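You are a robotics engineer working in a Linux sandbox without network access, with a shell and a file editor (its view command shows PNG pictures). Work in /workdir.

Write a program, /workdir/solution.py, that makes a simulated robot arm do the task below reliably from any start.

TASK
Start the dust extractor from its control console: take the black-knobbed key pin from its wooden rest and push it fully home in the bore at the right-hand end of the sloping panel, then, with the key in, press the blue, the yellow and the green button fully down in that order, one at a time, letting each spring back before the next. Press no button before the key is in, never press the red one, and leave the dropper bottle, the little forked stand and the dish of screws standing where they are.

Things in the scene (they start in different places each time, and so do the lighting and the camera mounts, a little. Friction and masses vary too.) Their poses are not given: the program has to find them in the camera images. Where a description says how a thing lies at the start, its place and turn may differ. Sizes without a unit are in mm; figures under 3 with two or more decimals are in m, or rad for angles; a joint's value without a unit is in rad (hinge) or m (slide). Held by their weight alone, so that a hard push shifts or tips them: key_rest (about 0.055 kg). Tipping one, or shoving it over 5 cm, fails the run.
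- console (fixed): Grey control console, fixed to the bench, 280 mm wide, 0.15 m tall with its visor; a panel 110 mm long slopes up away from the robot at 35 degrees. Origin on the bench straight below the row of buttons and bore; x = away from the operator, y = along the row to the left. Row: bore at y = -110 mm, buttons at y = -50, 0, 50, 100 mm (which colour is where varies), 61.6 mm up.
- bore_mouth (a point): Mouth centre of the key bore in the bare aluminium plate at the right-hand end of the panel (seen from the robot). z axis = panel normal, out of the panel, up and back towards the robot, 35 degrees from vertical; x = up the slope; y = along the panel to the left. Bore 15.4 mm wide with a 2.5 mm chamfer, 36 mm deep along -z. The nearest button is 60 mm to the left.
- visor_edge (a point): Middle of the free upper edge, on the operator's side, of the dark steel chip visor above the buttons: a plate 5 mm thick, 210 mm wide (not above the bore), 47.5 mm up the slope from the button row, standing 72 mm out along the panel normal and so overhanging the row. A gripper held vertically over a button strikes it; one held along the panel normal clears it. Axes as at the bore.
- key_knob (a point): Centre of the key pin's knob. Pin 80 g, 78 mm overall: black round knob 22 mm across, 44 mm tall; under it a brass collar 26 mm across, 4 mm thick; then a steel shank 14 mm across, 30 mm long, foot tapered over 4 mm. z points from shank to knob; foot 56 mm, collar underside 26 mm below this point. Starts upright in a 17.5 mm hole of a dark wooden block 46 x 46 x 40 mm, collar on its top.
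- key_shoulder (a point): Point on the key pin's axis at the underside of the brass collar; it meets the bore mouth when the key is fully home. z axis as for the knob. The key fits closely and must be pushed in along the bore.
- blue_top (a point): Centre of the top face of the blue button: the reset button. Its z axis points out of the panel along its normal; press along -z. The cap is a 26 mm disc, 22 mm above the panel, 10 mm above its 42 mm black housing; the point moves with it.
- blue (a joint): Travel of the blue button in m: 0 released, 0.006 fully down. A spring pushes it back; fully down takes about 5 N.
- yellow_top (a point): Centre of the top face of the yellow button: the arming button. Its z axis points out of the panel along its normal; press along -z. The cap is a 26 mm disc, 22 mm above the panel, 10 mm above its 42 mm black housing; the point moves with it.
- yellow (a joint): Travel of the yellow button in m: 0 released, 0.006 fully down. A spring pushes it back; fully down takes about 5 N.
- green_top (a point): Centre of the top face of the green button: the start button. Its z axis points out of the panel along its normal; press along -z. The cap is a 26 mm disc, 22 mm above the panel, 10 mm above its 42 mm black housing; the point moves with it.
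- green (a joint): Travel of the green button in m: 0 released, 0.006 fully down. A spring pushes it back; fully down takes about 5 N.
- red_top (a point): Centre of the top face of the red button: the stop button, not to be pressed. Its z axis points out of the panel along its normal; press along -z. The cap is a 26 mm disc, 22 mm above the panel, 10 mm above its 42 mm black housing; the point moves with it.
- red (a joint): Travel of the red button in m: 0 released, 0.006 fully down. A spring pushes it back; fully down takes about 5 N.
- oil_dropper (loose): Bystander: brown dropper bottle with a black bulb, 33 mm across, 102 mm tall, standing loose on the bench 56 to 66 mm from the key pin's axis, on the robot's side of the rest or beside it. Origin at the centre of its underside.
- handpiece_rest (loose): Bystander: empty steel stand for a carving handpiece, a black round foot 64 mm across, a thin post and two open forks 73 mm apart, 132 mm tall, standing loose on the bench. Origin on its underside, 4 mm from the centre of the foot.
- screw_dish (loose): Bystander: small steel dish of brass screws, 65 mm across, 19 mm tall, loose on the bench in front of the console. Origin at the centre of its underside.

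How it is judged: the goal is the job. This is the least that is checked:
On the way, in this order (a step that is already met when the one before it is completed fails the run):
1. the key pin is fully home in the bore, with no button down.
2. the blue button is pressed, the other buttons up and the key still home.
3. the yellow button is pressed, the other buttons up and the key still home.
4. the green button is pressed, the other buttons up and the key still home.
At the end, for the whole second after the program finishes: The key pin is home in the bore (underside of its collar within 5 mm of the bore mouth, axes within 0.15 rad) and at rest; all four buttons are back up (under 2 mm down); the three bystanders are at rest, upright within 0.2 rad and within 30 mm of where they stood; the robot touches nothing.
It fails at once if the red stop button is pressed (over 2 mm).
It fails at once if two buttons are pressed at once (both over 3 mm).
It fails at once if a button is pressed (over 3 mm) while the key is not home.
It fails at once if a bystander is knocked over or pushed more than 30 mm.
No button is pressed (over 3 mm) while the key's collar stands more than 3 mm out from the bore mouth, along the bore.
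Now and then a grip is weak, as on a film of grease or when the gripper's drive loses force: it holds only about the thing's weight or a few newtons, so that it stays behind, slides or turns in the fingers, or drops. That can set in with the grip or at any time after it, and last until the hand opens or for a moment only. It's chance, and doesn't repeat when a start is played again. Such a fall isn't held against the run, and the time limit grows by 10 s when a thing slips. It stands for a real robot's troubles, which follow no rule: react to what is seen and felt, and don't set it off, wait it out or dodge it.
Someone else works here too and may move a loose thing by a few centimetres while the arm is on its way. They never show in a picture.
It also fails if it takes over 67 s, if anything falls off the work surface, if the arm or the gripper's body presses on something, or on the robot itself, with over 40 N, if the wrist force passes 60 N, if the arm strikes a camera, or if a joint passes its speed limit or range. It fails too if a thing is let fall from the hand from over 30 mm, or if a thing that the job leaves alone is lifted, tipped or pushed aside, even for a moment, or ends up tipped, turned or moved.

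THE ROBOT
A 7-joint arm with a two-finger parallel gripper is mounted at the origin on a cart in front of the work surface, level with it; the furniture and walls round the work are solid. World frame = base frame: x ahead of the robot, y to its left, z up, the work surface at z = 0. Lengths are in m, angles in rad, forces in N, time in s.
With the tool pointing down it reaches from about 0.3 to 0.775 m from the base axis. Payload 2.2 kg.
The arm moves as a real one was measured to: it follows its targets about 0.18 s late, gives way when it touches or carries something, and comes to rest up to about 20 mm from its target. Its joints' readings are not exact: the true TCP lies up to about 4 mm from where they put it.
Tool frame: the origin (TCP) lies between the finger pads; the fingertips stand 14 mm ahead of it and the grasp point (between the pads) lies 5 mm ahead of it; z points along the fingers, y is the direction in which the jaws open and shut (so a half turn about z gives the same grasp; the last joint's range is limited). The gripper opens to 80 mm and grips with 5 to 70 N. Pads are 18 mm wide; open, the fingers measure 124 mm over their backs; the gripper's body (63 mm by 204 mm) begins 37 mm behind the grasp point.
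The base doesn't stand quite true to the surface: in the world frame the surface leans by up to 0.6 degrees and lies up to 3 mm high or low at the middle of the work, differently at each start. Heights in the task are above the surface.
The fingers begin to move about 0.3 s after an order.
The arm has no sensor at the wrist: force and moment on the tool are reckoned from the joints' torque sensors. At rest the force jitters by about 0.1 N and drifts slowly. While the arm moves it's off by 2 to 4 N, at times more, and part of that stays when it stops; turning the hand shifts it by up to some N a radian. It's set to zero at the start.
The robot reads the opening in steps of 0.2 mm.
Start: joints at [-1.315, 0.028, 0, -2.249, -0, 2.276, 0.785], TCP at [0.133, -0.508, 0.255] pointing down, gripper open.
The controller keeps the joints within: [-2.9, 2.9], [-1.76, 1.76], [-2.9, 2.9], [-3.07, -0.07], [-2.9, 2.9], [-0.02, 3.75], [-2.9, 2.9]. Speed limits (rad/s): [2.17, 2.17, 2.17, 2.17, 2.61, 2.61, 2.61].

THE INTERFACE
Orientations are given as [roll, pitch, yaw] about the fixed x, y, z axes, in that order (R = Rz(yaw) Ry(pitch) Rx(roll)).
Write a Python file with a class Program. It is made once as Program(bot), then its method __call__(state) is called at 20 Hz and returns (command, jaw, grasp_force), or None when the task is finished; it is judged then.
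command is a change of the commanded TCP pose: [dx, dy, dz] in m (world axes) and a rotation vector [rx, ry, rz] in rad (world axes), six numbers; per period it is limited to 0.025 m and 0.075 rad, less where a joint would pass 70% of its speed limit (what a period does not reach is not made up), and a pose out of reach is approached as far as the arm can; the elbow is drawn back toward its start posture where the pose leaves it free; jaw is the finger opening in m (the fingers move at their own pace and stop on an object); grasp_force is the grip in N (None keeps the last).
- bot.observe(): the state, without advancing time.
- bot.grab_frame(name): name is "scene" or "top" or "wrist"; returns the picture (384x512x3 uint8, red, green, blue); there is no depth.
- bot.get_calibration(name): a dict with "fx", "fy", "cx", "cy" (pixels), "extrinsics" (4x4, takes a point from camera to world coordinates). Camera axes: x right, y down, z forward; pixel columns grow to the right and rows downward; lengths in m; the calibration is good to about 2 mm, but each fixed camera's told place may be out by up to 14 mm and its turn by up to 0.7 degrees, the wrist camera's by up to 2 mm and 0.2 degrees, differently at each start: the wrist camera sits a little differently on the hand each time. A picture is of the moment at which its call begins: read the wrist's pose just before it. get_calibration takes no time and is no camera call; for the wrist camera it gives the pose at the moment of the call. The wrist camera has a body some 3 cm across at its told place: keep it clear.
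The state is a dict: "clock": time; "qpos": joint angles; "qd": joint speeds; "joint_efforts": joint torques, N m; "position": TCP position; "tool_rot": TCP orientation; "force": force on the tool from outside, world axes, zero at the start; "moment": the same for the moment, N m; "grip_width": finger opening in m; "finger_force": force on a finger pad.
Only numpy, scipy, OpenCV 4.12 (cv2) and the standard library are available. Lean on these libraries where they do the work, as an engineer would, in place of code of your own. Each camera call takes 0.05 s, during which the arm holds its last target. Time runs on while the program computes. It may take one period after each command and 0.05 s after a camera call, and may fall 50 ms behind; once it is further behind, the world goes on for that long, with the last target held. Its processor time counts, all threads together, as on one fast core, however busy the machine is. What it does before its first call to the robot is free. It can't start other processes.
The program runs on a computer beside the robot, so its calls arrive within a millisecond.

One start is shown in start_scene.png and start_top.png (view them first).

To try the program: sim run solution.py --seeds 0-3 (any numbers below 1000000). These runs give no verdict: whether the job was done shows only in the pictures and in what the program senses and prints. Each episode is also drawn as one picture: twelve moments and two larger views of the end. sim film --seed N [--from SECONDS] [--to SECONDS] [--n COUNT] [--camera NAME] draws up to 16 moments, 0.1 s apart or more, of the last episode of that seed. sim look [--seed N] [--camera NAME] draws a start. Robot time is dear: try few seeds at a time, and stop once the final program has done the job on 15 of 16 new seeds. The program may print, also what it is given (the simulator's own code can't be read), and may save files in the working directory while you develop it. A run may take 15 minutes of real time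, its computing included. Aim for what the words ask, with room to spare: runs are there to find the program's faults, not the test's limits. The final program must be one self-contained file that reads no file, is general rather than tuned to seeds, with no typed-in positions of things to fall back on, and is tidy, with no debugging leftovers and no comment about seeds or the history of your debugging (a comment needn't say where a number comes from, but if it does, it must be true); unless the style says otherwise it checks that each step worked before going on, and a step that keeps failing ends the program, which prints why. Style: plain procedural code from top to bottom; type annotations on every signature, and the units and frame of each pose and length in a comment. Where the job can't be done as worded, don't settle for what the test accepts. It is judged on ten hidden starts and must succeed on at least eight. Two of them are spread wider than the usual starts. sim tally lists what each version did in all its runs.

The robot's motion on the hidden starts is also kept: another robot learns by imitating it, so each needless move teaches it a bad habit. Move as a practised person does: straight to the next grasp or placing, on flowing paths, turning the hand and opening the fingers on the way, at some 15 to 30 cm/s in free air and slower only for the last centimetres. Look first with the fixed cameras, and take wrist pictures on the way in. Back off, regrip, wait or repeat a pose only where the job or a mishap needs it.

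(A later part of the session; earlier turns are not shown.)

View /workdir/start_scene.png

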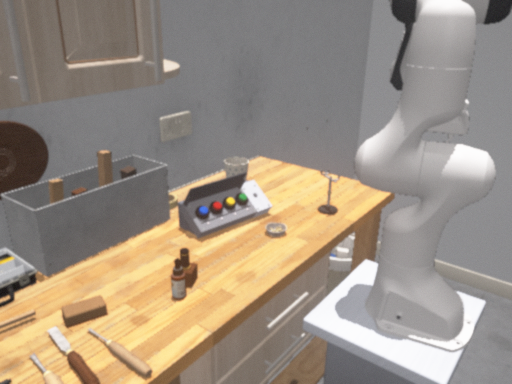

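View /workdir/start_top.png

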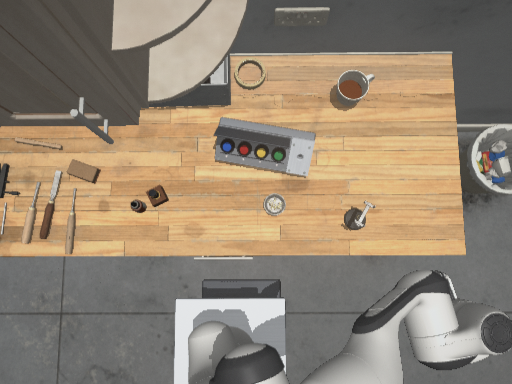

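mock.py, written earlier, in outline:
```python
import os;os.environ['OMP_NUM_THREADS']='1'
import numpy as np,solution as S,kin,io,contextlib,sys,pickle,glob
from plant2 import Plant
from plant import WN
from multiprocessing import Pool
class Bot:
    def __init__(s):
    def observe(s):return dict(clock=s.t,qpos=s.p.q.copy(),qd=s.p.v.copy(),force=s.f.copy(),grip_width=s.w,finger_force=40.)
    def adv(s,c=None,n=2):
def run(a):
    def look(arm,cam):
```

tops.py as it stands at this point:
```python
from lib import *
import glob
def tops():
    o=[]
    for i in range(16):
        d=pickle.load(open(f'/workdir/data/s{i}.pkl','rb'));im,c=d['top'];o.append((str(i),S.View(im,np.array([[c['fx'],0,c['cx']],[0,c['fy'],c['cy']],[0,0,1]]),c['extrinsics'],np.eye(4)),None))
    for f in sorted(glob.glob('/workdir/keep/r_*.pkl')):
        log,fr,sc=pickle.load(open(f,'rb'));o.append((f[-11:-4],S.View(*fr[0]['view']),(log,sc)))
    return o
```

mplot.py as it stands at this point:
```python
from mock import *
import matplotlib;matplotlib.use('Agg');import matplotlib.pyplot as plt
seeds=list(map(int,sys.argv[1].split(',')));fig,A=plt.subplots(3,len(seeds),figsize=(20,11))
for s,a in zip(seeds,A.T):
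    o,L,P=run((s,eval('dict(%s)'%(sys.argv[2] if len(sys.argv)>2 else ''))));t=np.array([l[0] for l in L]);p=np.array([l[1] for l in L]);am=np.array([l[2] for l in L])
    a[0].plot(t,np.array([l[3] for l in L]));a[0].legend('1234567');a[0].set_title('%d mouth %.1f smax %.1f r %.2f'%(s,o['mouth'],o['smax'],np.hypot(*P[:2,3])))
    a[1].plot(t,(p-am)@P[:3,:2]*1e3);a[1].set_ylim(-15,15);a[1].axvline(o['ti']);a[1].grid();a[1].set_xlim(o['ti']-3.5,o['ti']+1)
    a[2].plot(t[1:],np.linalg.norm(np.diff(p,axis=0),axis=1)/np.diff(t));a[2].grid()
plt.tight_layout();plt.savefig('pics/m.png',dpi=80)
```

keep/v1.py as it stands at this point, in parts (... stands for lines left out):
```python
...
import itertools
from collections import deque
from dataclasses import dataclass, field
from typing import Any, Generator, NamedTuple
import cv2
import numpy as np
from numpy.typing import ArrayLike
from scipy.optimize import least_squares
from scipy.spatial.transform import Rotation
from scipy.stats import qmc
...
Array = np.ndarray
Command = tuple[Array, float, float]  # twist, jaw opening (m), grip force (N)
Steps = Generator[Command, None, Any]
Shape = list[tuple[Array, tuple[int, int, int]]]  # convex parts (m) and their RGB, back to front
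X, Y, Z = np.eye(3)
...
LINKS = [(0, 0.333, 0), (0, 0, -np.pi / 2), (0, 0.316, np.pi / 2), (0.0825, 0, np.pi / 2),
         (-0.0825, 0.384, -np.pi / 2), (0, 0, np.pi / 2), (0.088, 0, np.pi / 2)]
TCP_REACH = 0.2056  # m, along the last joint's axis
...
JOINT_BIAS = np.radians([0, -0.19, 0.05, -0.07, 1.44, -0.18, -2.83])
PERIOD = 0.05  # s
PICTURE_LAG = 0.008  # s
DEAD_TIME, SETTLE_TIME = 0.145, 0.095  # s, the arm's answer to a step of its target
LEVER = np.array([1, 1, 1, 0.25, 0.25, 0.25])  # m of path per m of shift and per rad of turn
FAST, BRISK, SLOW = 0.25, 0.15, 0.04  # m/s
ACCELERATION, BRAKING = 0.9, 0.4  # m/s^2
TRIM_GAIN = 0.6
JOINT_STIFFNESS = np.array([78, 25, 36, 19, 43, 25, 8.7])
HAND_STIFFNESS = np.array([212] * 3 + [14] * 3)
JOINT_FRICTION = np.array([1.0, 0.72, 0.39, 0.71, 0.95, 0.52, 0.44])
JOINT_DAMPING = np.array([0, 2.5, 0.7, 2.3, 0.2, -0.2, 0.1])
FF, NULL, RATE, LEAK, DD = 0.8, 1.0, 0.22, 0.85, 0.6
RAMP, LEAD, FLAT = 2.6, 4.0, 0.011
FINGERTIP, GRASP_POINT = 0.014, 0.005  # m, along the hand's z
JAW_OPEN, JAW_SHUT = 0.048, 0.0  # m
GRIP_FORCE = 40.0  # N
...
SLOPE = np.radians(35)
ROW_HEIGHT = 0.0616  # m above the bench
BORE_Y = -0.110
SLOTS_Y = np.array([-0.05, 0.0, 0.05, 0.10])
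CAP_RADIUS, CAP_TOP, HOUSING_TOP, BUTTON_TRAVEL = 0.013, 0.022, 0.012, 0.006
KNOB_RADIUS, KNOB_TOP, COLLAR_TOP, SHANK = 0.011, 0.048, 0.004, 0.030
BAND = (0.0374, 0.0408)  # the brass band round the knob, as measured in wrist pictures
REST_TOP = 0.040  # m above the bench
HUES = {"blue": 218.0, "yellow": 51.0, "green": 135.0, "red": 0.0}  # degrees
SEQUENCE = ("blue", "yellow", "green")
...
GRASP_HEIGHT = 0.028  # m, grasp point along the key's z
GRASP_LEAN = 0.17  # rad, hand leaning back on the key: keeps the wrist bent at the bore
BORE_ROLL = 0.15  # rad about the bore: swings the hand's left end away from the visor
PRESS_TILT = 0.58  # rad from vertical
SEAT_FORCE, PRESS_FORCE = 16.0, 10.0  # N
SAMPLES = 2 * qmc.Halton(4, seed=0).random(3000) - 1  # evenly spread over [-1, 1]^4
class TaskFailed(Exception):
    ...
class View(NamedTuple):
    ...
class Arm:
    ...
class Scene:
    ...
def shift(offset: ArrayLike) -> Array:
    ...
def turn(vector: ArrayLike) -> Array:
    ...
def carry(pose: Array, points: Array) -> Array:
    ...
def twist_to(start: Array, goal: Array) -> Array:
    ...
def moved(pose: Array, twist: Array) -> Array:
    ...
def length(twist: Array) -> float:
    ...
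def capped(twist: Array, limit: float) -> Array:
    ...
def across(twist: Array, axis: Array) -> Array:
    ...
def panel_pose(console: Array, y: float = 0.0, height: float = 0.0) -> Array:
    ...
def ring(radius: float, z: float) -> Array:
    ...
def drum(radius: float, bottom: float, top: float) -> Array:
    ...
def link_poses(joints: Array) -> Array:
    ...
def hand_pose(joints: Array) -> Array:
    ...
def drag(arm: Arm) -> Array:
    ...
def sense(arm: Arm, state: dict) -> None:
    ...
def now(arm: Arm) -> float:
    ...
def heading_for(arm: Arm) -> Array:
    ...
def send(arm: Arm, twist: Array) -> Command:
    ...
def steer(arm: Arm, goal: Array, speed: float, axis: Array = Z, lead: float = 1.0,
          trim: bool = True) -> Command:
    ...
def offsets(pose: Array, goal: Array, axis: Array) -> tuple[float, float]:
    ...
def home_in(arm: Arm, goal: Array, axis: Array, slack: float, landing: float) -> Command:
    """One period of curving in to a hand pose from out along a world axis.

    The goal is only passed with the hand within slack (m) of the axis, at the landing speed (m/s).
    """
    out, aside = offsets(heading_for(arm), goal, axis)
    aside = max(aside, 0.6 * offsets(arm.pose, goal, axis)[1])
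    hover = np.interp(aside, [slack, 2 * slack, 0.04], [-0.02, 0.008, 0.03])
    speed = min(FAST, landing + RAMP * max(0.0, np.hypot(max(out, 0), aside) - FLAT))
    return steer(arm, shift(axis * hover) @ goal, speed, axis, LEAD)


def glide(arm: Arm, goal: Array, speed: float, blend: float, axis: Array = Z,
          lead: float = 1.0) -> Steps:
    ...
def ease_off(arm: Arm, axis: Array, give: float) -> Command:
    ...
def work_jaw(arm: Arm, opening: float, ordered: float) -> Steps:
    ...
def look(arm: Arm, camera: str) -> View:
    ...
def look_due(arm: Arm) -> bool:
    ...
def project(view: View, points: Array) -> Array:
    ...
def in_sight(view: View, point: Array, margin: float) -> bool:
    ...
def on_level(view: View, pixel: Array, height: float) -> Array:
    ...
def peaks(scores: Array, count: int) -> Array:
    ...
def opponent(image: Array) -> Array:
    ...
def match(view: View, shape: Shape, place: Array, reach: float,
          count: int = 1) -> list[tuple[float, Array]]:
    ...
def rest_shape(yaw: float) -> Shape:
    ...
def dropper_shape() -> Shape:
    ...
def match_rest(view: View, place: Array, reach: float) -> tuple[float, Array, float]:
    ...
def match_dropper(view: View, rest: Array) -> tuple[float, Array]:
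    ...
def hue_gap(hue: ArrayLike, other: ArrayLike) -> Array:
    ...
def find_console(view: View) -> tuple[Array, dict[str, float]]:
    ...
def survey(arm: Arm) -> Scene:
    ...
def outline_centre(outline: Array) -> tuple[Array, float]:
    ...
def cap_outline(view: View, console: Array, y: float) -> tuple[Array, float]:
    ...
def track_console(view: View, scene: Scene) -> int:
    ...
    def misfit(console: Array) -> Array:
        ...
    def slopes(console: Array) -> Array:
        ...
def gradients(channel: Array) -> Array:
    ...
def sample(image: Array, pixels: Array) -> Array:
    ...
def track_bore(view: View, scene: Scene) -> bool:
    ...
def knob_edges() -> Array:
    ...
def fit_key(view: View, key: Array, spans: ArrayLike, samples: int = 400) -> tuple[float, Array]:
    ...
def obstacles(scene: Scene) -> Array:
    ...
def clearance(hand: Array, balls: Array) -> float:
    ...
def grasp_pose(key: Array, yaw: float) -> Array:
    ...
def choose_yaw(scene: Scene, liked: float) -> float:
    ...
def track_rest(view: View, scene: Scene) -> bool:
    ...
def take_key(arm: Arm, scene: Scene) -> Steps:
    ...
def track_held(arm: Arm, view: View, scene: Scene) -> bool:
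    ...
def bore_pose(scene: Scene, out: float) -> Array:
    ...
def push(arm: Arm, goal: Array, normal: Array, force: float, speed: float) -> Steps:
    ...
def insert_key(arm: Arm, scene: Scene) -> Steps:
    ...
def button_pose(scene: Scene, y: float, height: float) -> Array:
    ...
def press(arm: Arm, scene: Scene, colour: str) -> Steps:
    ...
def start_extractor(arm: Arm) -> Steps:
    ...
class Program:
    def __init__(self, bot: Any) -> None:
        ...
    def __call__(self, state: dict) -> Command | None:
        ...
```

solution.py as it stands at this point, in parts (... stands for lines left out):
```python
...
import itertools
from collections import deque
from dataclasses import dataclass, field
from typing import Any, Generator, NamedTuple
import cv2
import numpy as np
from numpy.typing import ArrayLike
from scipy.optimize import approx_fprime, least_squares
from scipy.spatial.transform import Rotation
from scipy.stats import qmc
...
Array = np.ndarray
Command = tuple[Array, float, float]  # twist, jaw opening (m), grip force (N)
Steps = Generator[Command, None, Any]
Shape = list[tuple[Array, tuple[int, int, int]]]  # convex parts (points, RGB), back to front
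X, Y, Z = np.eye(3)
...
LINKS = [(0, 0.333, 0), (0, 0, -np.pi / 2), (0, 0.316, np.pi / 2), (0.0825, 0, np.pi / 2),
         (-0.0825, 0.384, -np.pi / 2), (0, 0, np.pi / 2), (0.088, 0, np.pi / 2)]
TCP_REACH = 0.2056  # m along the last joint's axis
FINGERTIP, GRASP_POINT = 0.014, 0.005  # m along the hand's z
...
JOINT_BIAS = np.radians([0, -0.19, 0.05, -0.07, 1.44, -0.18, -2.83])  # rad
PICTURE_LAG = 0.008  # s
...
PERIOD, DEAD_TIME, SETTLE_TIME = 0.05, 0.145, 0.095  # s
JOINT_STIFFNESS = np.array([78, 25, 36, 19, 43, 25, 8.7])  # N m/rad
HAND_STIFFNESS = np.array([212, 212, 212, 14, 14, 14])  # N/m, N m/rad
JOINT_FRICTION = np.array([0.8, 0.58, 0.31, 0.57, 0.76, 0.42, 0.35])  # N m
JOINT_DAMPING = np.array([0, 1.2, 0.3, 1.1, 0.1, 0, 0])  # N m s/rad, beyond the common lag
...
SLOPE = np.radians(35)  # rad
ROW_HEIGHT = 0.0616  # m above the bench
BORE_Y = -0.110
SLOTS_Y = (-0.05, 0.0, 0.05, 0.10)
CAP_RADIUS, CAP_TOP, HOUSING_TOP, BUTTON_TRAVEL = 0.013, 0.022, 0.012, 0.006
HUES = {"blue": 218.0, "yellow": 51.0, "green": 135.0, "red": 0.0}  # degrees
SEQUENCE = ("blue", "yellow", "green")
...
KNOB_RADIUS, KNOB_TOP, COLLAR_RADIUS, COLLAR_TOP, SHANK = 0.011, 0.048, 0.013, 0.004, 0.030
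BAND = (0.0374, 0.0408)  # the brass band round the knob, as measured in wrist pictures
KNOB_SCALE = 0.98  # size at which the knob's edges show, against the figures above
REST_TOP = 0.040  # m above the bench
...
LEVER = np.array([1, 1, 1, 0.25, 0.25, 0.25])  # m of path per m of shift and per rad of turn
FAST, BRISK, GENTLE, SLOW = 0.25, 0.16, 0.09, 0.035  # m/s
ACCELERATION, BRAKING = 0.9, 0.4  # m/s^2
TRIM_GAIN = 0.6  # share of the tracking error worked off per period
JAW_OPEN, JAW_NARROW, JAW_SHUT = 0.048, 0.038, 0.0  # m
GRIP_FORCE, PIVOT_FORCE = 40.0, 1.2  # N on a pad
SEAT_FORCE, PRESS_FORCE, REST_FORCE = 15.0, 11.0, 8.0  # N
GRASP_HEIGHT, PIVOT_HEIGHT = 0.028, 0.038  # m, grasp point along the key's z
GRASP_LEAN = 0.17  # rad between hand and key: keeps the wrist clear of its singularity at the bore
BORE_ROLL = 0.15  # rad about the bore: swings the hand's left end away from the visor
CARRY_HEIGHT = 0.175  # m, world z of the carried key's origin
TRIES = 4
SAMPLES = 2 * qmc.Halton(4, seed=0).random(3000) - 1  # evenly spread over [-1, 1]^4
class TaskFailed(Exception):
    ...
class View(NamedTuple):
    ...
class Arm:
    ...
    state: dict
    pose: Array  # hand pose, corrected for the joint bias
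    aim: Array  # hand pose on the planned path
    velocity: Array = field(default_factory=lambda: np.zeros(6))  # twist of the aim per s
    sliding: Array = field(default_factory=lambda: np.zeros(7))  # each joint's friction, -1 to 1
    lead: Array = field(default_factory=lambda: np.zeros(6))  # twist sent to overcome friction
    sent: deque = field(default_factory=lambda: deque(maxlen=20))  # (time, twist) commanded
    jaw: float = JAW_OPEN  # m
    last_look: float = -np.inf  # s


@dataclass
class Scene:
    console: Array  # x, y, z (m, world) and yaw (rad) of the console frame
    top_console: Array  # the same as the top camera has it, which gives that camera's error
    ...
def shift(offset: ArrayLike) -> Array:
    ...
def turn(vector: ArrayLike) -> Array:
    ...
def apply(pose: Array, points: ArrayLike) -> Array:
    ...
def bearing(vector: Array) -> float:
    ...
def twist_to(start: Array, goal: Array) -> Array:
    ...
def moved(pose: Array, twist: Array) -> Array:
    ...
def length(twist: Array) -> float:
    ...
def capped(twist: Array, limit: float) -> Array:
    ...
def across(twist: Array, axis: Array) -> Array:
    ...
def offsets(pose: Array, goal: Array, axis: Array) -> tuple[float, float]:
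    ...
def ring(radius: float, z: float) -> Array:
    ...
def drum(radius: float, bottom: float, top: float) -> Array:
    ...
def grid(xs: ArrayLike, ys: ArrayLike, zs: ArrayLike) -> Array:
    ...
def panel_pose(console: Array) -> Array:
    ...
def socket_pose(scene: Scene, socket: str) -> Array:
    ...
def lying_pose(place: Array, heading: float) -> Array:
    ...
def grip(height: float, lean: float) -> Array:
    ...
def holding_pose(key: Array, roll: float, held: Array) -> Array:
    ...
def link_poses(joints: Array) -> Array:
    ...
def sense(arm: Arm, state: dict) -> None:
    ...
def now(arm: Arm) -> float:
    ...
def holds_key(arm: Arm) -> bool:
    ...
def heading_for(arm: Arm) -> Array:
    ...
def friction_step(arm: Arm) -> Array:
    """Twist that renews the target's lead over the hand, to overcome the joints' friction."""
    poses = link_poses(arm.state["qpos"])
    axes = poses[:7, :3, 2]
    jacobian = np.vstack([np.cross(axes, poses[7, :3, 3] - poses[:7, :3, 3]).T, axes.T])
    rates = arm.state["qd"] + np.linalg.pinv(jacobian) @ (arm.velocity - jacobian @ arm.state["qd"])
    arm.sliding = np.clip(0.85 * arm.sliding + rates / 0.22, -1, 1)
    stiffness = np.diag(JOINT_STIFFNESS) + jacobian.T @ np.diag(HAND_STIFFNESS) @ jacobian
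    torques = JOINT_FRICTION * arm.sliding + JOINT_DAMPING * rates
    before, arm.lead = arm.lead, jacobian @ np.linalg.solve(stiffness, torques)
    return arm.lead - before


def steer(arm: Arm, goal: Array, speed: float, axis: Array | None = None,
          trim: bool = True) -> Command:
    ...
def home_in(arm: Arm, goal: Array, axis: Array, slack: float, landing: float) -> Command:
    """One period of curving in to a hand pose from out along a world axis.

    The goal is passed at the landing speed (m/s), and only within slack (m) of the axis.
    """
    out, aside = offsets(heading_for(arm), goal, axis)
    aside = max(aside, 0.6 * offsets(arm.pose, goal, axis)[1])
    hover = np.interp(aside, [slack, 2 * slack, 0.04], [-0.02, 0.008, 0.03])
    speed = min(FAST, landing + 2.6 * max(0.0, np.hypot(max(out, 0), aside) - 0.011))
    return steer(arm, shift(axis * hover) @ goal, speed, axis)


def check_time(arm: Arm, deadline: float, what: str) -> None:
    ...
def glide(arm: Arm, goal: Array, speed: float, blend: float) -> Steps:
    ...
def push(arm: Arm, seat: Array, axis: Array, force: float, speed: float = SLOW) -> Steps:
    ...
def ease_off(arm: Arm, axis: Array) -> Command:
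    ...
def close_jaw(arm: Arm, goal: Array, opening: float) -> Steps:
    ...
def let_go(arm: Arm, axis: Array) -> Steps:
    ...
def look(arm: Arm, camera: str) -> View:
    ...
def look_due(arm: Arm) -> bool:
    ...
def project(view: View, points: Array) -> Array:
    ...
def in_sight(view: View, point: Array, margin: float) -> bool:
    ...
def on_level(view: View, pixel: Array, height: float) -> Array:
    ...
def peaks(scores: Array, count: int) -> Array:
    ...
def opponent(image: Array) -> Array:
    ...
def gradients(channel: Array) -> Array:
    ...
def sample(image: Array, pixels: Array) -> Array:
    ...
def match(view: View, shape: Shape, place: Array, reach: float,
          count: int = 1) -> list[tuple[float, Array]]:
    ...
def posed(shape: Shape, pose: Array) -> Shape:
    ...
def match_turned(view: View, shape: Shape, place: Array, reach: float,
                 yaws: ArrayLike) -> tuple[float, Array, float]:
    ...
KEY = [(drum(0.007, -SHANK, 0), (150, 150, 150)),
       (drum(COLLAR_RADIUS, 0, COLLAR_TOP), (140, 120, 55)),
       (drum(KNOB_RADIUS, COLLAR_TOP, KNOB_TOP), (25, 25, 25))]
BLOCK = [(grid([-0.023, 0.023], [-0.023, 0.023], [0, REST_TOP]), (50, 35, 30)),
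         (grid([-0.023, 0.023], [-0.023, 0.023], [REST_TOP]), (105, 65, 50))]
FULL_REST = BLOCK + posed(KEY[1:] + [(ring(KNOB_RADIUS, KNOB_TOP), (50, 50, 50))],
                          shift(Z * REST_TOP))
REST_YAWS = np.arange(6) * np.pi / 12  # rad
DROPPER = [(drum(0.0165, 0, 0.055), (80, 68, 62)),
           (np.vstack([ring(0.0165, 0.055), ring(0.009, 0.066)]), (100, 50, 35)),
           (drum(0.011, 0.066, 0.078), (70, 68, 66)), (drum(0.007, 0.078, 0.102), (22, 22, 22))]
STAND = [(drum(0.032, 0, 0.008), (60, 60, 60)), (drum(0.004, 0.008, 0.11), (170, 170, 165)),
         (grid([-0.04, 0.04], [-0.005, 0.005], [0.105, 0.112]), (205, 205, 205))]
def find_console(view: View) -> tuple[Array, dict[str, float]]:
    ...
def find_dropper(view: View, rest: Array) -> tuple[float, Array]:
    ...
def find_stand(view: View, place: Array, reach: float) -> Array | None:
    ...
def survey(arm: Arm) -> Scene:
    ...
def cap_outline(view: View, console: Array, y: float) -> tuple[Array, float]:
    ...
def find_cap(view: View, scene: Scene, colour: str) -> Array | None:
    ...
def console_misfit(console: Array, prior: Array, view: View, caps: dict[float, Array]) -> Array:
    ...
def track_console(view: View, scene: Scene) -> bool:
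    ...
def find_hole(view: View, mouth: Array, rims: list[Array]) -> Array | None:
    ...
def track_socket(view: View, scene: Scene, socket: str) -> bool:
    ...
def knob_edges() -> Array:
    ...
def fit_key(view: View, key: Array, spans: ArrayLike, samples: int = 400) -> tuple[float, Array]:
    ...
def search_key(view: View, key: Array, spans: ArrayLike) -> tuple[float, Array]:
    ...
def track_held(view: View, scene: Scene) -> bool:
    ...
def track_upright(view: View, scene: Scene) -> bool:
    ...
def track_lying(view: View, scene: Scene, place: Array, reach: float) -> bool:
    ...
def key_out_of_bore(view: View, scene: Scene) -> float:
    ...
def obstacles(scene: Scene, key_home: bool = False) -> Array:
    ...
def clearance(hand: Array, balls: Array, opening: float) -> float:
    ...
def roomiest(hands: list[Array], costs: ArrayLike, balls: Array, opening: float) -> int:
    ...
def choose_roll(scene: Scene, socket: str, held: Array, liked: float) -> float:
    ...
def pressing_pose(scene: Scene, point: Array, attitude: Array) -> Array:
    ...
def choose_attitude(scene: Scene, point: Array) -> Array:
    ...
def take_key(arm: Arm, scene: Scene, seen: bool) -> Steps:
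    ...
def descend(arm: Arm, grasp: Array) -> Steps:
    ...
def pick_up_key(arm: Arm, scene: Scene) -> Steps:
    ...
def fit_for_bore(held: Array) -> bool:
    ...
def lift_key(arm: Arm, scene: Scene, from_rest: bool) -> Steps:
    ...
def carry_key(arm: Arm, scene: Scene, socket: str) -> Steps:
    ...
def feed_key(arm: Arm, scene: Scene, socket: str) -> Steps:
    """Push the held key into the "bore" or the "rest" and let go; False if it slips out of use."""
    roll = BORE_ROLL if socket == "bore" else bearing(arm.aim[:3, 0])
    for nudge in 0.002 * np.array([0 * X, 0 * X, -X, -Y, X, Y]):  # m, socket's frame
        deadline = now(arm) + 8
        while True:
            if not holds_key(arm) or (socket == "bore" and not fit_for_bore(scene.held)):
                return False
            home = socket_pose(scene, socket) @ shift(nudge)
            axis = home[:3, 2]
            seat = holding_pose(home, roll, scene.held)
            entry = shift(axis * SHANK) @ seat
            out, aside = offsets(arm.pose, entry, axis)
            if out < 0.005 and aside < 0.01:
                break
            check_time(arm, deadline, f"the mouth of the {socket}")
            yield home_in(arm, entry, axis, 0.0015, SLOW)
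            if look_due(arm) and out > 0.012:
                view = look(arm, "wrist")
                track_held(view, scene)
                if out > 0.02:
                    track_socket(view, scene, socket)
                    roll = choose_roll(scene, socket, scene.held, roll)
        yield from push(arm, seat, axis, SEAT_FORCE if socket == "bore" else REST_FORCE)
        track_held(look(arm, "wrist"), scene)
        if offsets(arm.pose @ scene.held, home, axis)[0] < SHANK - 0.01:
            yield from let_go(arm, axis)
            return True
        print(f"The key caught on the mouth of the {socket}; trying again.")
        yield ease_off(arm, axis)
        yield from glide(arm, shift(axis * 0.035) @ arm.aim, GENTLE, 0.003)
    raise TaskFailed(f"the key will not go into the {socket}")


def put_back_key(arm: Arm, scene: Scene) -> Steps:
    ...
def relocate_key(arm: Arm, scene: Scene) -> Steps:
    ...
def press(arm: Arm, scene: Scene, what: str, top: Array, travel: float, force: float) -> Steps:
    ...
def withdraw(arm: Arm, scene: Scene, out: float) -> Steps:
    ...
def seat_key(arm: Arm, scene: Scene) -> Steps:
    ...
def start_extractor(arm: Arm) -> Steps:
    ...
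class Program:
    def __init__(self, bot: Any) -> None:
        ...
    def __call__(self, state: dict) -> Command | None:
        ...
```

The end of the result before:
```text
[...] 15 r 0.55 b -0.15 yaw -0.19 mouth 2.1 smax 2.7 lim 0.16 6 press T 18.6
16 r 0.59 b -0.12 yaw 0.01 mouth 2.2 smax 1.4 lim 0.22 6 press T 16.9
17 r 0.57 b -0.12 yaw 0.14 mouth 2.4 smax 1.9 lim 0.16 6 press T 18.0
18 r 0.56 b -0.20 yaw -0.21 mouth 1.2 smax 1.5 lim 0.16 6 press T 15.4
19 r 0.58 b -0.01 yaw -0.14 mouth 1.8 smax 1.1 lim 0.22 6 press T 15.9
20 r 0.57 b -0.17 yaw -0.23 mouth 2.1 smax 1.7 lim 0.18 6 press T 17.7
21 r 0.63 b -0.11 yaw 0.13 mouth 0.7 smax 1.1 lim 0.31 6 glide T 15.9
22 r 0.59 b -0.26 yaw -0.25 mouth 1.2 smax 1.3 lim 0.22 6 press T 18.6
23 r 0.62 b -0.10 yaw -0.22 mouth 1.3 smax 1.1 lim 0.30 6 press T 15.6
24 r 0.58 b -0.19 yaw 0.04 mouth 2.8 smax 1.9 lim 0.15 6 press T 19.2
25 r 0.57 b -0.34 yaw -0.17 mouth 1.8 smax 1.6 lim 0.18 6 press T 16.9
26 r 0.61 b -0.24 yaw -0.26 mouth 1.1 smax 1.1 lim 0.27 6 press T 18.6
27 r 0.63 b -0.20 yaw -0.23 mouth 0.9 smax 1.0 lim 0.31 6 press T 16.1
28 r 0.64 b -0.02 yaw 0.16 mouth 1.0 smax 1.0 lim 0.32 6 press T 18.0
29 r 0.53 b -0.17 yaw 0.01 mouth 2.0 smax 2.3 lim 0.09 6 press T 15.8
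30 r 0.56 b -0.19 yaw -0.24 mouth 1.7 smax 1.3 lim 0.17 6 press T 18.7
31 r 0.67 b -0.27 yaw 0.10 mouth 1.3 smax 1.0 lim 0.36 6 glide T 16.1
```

```bash
cd /workdir && python mplot.py 0,6,10,3
```

View /workdir/pics/m.png

```text
Traceback (most recent call last):
  File "/workdir/mplot.py", line 2, in <module>
    import matplotlib;matplotlib.use('Agg');import matplotlib.pyplot as plt
    ^^^^^^^^^^^^^^^^^
ModuleNotFoundError: No module named 'matplotlib'
```

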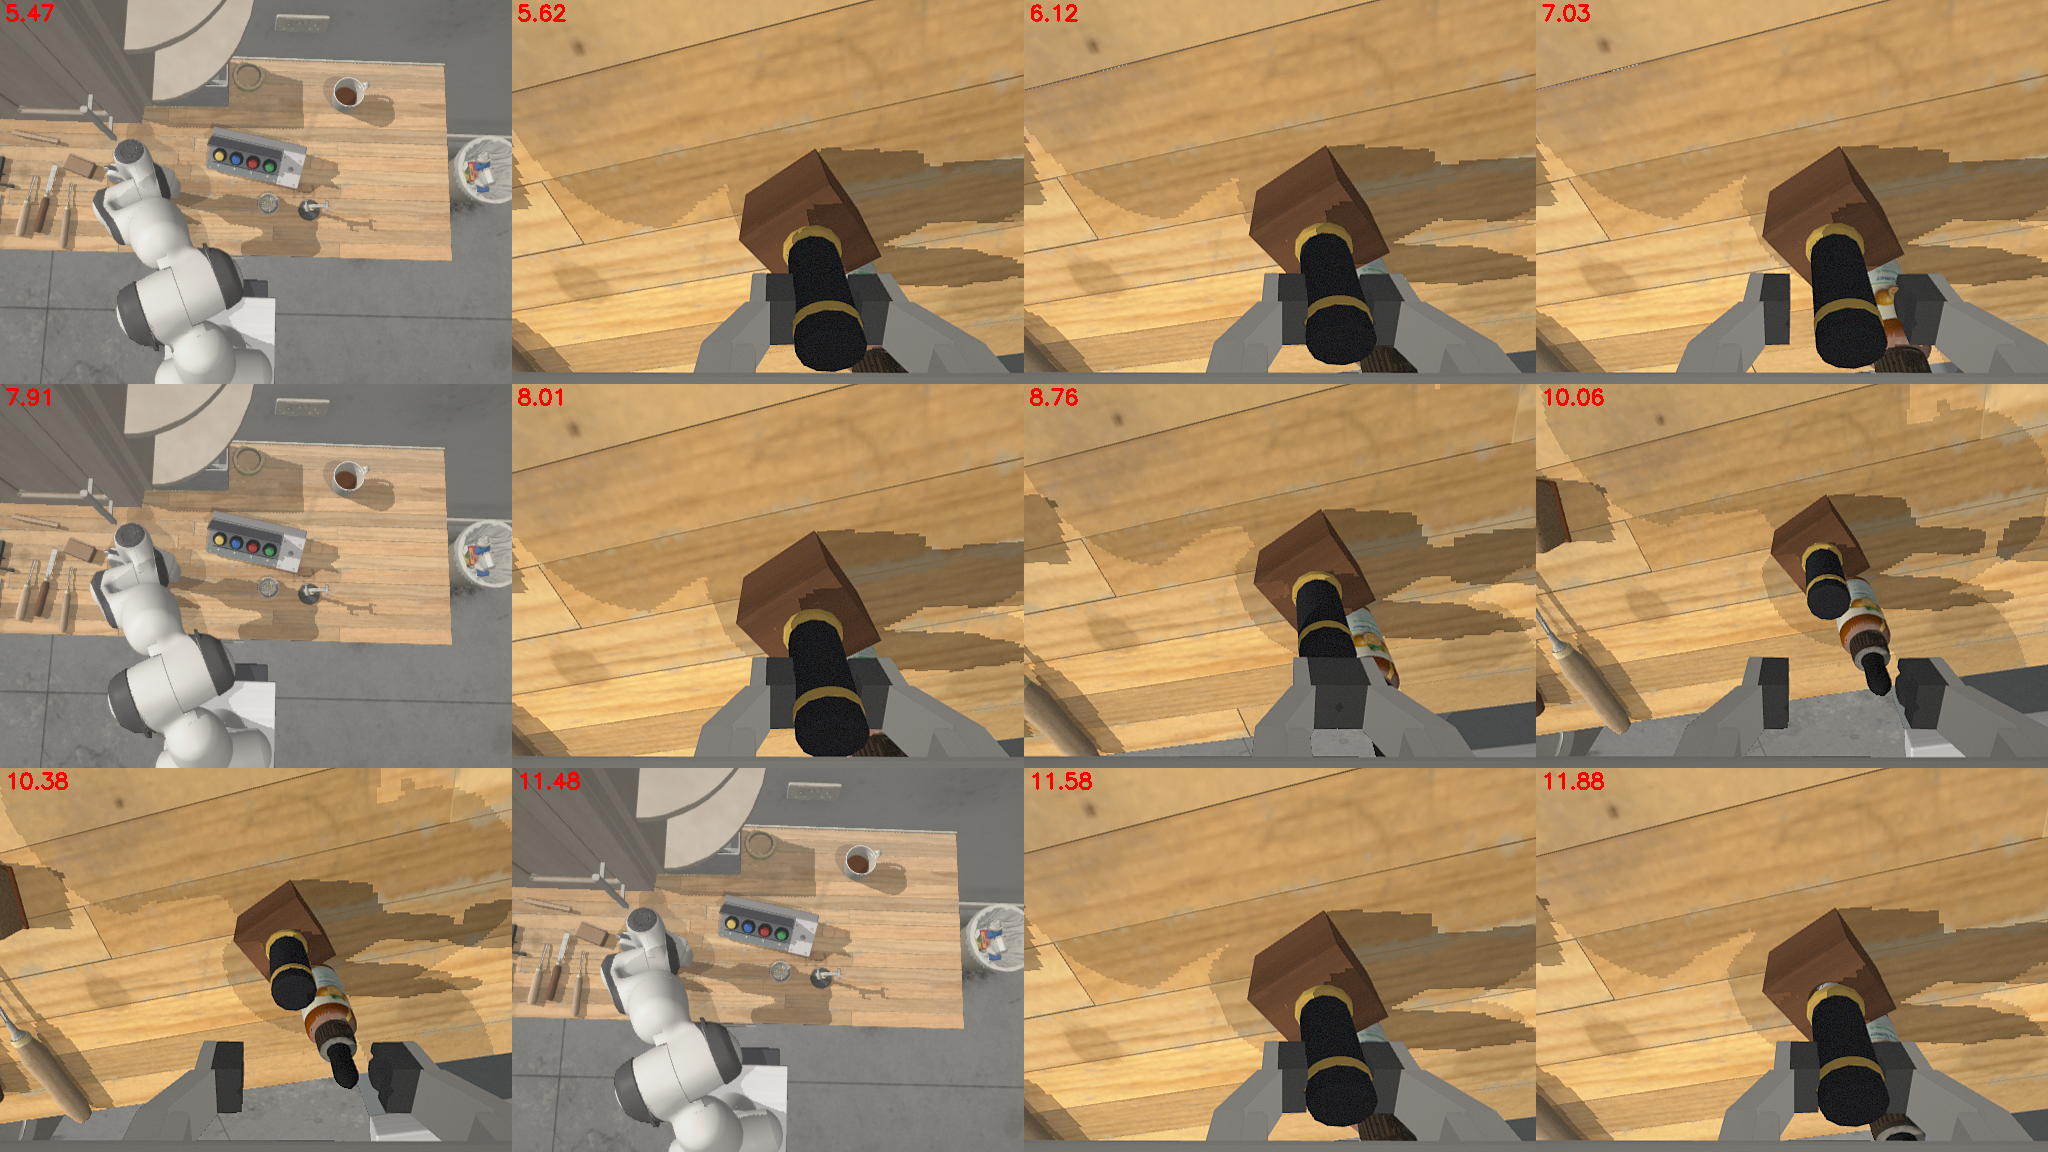

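```bash
cd /workdir && cat > mplot.py <<'E'
from mock import *
import cv2
C=[(200,80,0),(0,130,255),(0,160,0),(0,0,220),(180,0,150),(60,60,120),(200,200,0)]
def pl(t,Y,lo,hi,txt,t0=None,t1=None,v=None):
    im=np.full((330,480,3),255,np.uint8);t0=t[0] if t0 is None else t0;t1=t[-1] if t1 is None else t1
    fx=lambda t:(t-t0)/(t1-t0)*480;fy=lambda y:330-(y-lo)/(hi-lo)*330
    for k in range(int(t0),int(t1)+1):cv2.line(im,(int(fx(k)),0),(int(fx(k)),330),(230,230,230))
    cv2.line(im,(0,int(fy(0))),(480,int(fy(0))),(180,180,180))
    if v:cv2.line(im,(int(fx(v)),0),(int(fx(v)),330),(0,0,0))
    for y,c in zip(np.atleast_2d(Y.T),C):cv2.polylines(im,[np.int32(np.c_[fx(t),fy(y)])],False,c,1,cv2.LINE_AA)
    cv2.putText(im,txt,(5,15),0,.5,(0,0,0));cv2.rectangle(im,(0,0),(479,329),(0,0,0));return im
if __name__=='__main__':
  cols=[]
  for s in map(int,sys.argv[1].split(',')):
    o,L,P=run((s,eval('dict(%s)'%(sys.argv[2] if len(sys.argv)>2 else ''))));t=np.array([l[0] for l in L]);p=np.array([l[1] for l in L]);am=np.array([l[2] for l in L])
    cols.append(np.vstack([pl(t,np.array([l[3] for l in L]),-3.2,4,'%d mouth %.1f smax %.1f r %.2f'%(s,o['mouth'],o['smax'],np.hypot(*P[:2,3])),v=o['ti']),
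     pl(t,np.c_[(p-am)@P[:3,:2]*1e3,(p-P[:3,3])@P[:3,2]*100-6],-15,15,'err',o['ti']-3.5,o['ti']+1,o['ti']),pl(t[1:],np.linalg.norm(np.diff(p,axis=0),axis=1)/np.diff(t),0,.4,'speed')]))
  cv2.imwrite('pics/m.png',np.hstack(cols))
E
python mplot.py 0,6,10,3
```

View /workdir/pics/m.png

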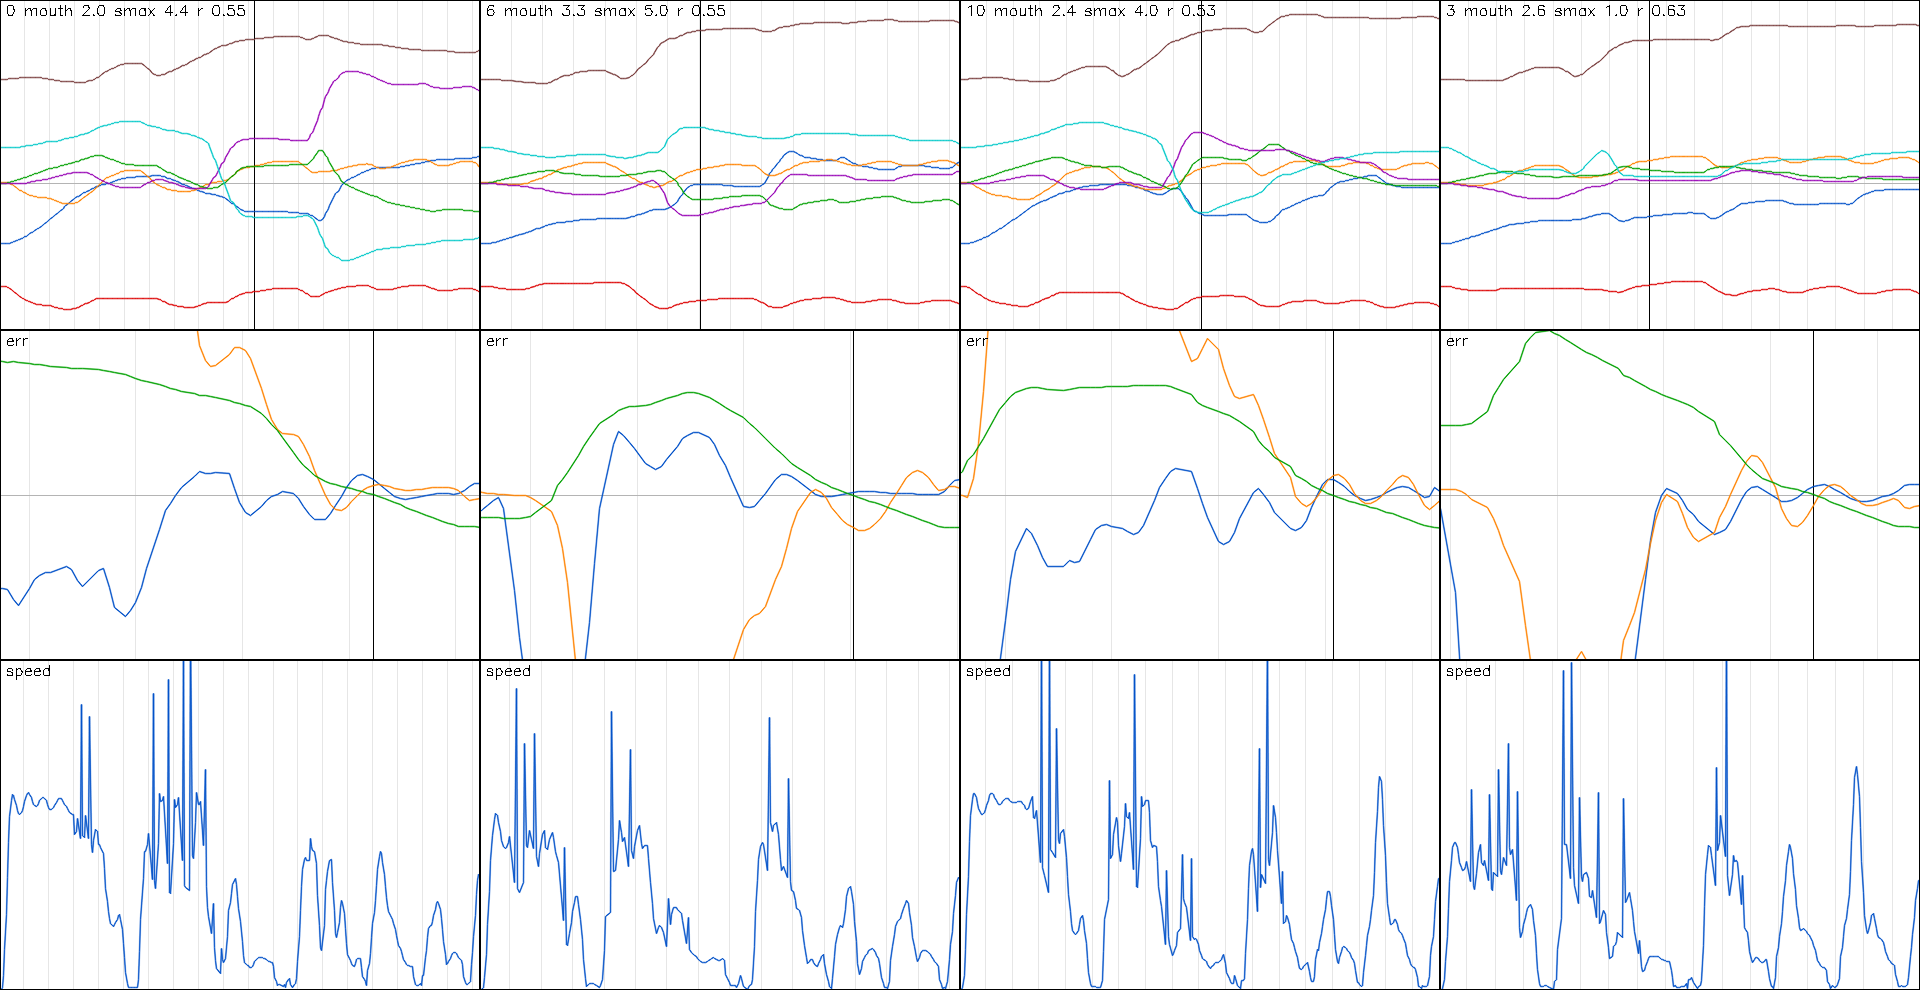

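```bash
cd /workdir && cp solution.py keep/v2.py && python - <<'E'
from tops import *
C=[]
for n,v,r in tops():
    S.look=lambda a,c:v;sc=S.survey(None);C.append(np.r_[sc.console[[0,1,3]],np.hypot(*sc.console[:2]),sc.rest[:2]])
C=np.array(C);np.set_printoptions(precision=3);print(np.sort(C,axis=0).T)
for f in sorted(glob.glob('keep/r_*.pkl'))+['data/r_%s.pkl'%n for n in ('430_132','361_266','442_213','458_214')]:
    log,fr,sc=pickle.load(open(f,'rb'))
    if not sc:continue
    Q=np.array([l['state']['qpos'] for l in log]);print(f,'%.3f'%np.hypot(*sc['console'][:2]),'j4',Q[:,3].min().round(2),'j5',Q[:,4].min().round(2),Q[:,4].max().round(2),'j6',Q[:,5].max().round(2),'j7',Q[:,6].min().round(2),Q[:,6].max().round(2))
E
```

```text
[[ 0.514  0.52   0.533  0.54   0.541  0.541  0.541  0.541  0.548  0.549  0.55   0.554  0.556  0.559  0.563  0.565  0.565  0.57   0.57   0.57   0.57   0.572  0.573  0.574  0.576  0.576  0.585  0.6    0.604  0.607  0.608
   0.616  0.619  0.628  0.646  0.651]
 [-0.175 -0.174 -0.155 -0.152 -0.148 -0.13  -0.128 -0.127 -0.12  -0.117 -0.11  -0.11  -0.11  -0.106 -0.105 -0.105 -0.103 -0.102 -0.093 -0.091 -0.084 -0.078 -0.075 -0.075 -0.073 -0.07  -0.069 -0.054 -0.054 -0.048 -0.031
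  -0.03  -0.027 -0.011 -0.01  -0.01 ]
 [-0.264 -0.223 -0.223 -0.223 -0.222 -0.217 -0.217 -0.217 -0.209 -0.209 -0.196 -0.196 -0.181 -0.155 -0.139 -0.121 -0.121 -0.121 -0.119 -0.084 -0.084 -0.078 -0.061 -0.06  -0.024  0.     0.018  0.036  0.06   0.061  0.084
   0.144  0.145  0.145  0.182  0.217]
 [ 0.516  0.523  0.534  0.541  0.541  0.545  0.549  0.55   0.556  0.556  0.563  0.569  0.569  0.574  0.574  0.575  0.575  0.575  0.576  0.576  0.576  0.578  0.581  0.581  0.584  0.586  0.591  0.61   0.611  0.615  0.629
   0.63   0.632  0.635  0.663  0.663]
 [ 0.345  0.357  0.361  0.377  0.385  0.386  0.396  0.396  0.399  0.399  0.399  0.399  0.409  0.409  0.426  0.427  0.429  0.43   0.43   0.43   0.433  0.433  0.436  0.44   0.442  0.455  0.458  0.459  0.461  0.465  0.466
   0.481  0.483  0.483  0.485  0.485]
 [-0.406 -0.365 -0.35  -0.339 -0.331 -0.33  -0.328 -0.324 -0.317 -0.314 -0.3   -0.3   -0.295 -0.289 -0.284 -0.275 -0.274 -0.271 -0.266 -0.25   0.126  0.126  0.132  0.132  0.132  0.141  0.142  0.144  0.159  0.17   0.17
   0.213  0.214  0.226  0.246  0.251]]
keep/r_345_246.pkl 0.545 j4 -2.75 j5 -0.15 0.17 j6 2.6 j7 0.76 1.08
keep/r_386_274.pkl 0.568 j4 -2.63 j5 -0.25 0.35 j6 3.56 j7 0.21 0.79
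keep/r_399_170.pkl 0.596 j4 -2.71 j5 -0.11 0.2 j6 3.24 j7 0.37 1.41
keep/r_399_317.pkl 0.627 j4 -2.43 j5 -0.35 0.25 j6 3.46 j7 0.05 0.79
keep/r_399_350.pkl 0.609 j4 -2.5 j5 -0.23 0.34 j6 3.47 j7 0.42 0.89
keep/r_409_275.pkl 0.529 j4 -2.71 j5 -0.29 0.83 j6 3.68 j7 -0.44 0.79
keep/r_426_289.pkl 0.552 j4 -2.74 j5 -0.69 0.14 j6 3.6 j7 0.54 1.25
keep/r_427_331.pkl 0.588 j4 -2.56 j5 -0.25 0.44 j6 3.56 j7 -0.2 0.79
keep/r_430_132.pkl 0.544 j4 -2.77 j5 -0.13 0.15 j6 3.35 j7 0.47 1.26
keep/r_430_365.pkl 0.562 j4 -2.63 j5 -0.29 0.33 j6 3.59 j7 0.01 0.79
keep/r_433_159.pkl 0.529 j4 -2.75 j5 -0.26 1.03 j6 3.66 j7 -0.48 1.3
keep/r_436_226.pkl 0.525 j4 -2.81 j5 -0.23 0.56 j6 3.65 j7 0.69 1.66
keep/r_440_328.pkl 0.575 j4 -2.61 j5 -0.26 0.5 j6 3.59 j7 -0.28 0.79
keep/r_442_213.pkl 0.560 j4 -2.68 j5 -0.15 0.6 j6 3.59 j7 -0.12 1.2
keep/r_455_295.pkl 0.552 j4 -2.67 j5 -0.27 0.95 j6 3.6 j7 -0.74 0.79
keep/r_458_214.pkl 0.552 j4 -2.71 j5 -0.17 0.87 j6 3.59 j7 -0.24 1.5
keep/r_459_406.pkl 0.592 j4 -2.54 j5 -0.27 0.38 j6 3.53 j7 0.09 0.79
keep/r_483_126.pkl 0.572 j4 -2.64 j5 -0.09 0.54 j6 3.16 j7 -0.33 1.51
keep/r_485_300.pkl 0.561 j4 -2.61 j5 -0.22 0.15 j6 3.28 j7 0.32 0.79
data/r_430_132.pkl 0.544 j4 -2.77 j5 -0.1 0.66 j6 3.6 j7 0.32 1.26
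data/r_361_266.pkl 0.603 j4 -2.54 j5 -0.26 0.39 j6 3.52 j7 -0.15 0.79
data/r_442_213.pkl 0.559 j4 -2.68 j5 -0.14 0.67 j6 3.6 j7 -0.25 1.22
data/r_458_214.pkl 0.551 j4 -2.71 j5 -0.15 0.69 j6 3.58 j7 -0.1 1.5
```

```bash
cd /workdir && python - <<'E'
s=open('solution.py').read()
s=s.replace("""    aside = max(aside, 0.6 * offsets(arm.pose, goal, axis)[1])
""","""    aside = max(aside, PW * offsets(arm.pose, goal, axis)[1])
    aside = arm.sway = max(aside, DECAY * min(arm.sway, CAPS * slack))
""").replace("    jaw: float = JAW_OPEN  # m\n","    sway: float = 0.0  # m, the hand's recent swing off the axis that it homes in on\n    jaw: float = JAW_OPEN  # m\n")
s=s.replace("TRIES = 4\n","TRIES = 4\nPW,DECAY,CAPS,SLACK,LEAK,RATE,FF,DD,RAMP,FLAT=.6,0,3,.0015,.85,.22,1,1,2.6,.011\n")
s=s.replace("entry, axis, 0.0015, SLOW","entry, axis, SLACK, SLOW").replace("0.85 * arm.sliding + rates / 0.22","LEAK * arm.sliding + rates / RATE").replace("JOINT_FRICTION * arm.sliding + JOINT_DAMPING * rates","FF * JOINT_FRICTION * arm.sliding + DD * JOINT_DAMPING * rates").replace("2.6 * max(0.0, np.hypot(max(out, 0), aside) - 0.011)","RAMP * max(0.0, np.hypot(max(out, 0), aside) - FLAT)")
open('solution.py','w').write(s)
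E
python mock.py "" "DECAY=.85" "DECAY=.92" "DECAY=.9,PW=1" "DECAY=.85,PW=1,SLACK=.002" "DEAD_TIME=.12" "DEAD_TIME=.17" "SETTLE_TIME=.13" "SETTLE_TIME=.06" "DD=0" "FF=.7" "FLAT=.018" "LEAK=.95" "RATE=.4"| cut -c1-220
```

```text
{} down 2.3/4.0 grasp 1.0/1.8 lift 2.2/4.0 mouth 1.7/3.3 btn 3.0/4.8 visor 8.9/8.3 F 20.5/22.8 tg 4.4/5.4 ti 8.2/10.2 T 17.1/19.3 smax 1.8/5.0 lim 0.2/0.0 fail 0.0/0.0 msg 0.0/0.0
{'DECAY': 0.85} down 2.4/3.9 grasp 1.0/1.7 lift 2.1/4.0 mouth 1.7/3.3 btn 3.0/4.8 visor 9.0/8.3 F 20.3/22.7 tg 4.4/5.4 ti 8.2/10.3 T 17.1/19.4 smax 1.8/5.0 lim 0.2/0.0 fail 0.0/0.0 msg 0.0/0.0
{'DECAY': 0.92} down 2.7/4.4 grasp 1.1/2.2 lift 2.5/5.0 mouth 1.8/3.8 btn 2.7/4.7 visor 8.9/8.3 F 20.3/22.2 tg 4.5/5.5 ti 8.4/10.4 T 17.2/19.5 smax 1.8/5.0 lim 0.2/0.0 fail 0.0/0.0 msg 0.0/0.0
{'DECAY': 0.9, 'PW': 1} down 2.5/4.4 grasp 1.1/2.2 lift 2.2/4.7 mouth 1.4/2.5 btn 2.7/4.3 visor 8.9/7.8 F 20.4/22.6 tg 4.5/5.4 ti 8.5/10.6 T 17.3/19.8 smax 1.9/5.3 lim 0.2/0.0 fail 0.0/0.0 msg 0.0/0.0
{'DECAY': 0.85, 'PW': 1, 'SLACK': 0.002} down 2.3/4.0 grasp 1.0/1.9 lift 2.1/3.7 mouth 1.7/3.8 btn 2.8/4.3 visor 8.9/8.1 F 20.3/22.0 tg 4.4/5.4 ti 8.3/10.4 T 17.2/19.5 smax 1.9/5.3 lim 0.2/0.0 fail 0.0/0.0 msg 0.0/0.0
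{'DEAD_TIME': 0.12} down 3.0/4.5 grasp 1.2/2.1 lift 2.4/3.5 mouth 2.3/5.3 btn 3.3/6.1 visor 8.7/7.5 F 20.5/22.6 tg 4.4/5.4 ti 8.2/10.2 T 17.0/19.3 smax 1.9/5.6 lim 0.2/0.0 fail 0.0/0.0 msg 0.0/0.0
{'DEAD_TIME': 0.17} down 2.4/4.1 grasp 0.9/1.8 lift 2.3/4.0 mouth 1.4/3.0 btn 3.0/4.4 visor 9.0/8.6 F 20.1/22.8 tg 4.4/5.4 ti 8.3/10.3 T 17.0/19.3 smax 1.7/4.4 lim 0.2/0.1 fail 0.0/0.0 msg 0.0/0.0
{'SETTLE_TIME': 0.13} down 2.8/4.3 grasp 0.9/1.9 lift 2.4/4.0 mouth 1.2/3.5 btn 3.6/5.3 visor 9.1/8.6 F 20.1/22.1 tg 4.4/5.4 ti 8.3/10.3 T 17.2/19.4 smax 1.7/5.0 lim 0.2/0.1 fail 0.0/0.0 msg 0.0/0.0
{'SETTLE_TIME': 0.06} down 3.2/5.5 grasp 1.0/1.9 lift 2.2/3.3 mouth 2.4/4.7 btn 3.1/4.9 visor 8.7/7.6 F 20.1/22.4 tg 4.4/5.4 ti 8.0/9.9 T 16.9/19.0 smax 2.0/5.8 lim 0.2/0.0 fail 0.0/0.0 msg 0.0/0.0
{'DD': 0} down 2.4/3.6 grasp 0.9/1.7 lift 2.4/4.8 mouth 2.1/4.0 btn 3.1/4.9 visor 8.6/5.8 F 20.3/21.9 tg 4.4/5.4 ti 8.2/10.3 T 17.0/19.3 smax 1.9/5.8 lim 0.2/0.0 fail 0.0/0.0 msg 0.0/0.0
{'FF': 0.7} down 2.3/3.1 grasp 0.7/2.1 lift 2.8/5.0 mouth 1.7/3.4 btn 2.8/4.5 visor 8.8/7.3 F 20.3/22.2 tg 4.4/5.4 ti 8.2/10.2 T 16.9/19.3 smax 1.9/5.2 lim 0.2/0.0 fail 0.0/0.0 msg 0.0/0.0
{'FLAT': 0.018} down 2.4/4.2 grasp 1.1/1.9 lift 2.3/4.1 mouth 1.2/3.7 btn 2.2/3.2 visor 9.2/8.3 F 20.1/22.1 tg 4.4/5.4 ti 8.4/10.4 T 17.7/19.8 smax 1.8/5.0 lim 0.2/0.0 fail 0.0/0.0 msg 0.0/0.0
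{'LEAK': 0.95} down 2.4/4.4 grasp 1.1/1.8 lift 1.6/3.1 mouth 1.8/3.3 btn 3.0/4.9 visor 9.0/8.2 F 20.4/22.4 tg 4.4/5.4 ti 8.3/10.3 T 17.1/19.3 smax 1.8/5.1 lim 0.2/0.0 fail 0.0/0.0 msg 0.0/0.0
{'RATE': 0.4} down 2.3/3.7 grasp 1.0/2.5 lift 2.2/4.4 mouth 1.8/3.6 btn 3.1/5.0 visor 8.9/8.2 F 20.5/22.7 tg 4.4/5.4 ti 8.2/10.2 T 17.1/19.2 smax 1.8/4.9 lim 0.2/0.0 fail 0.0/0.0 msg 0.0/0.0
```

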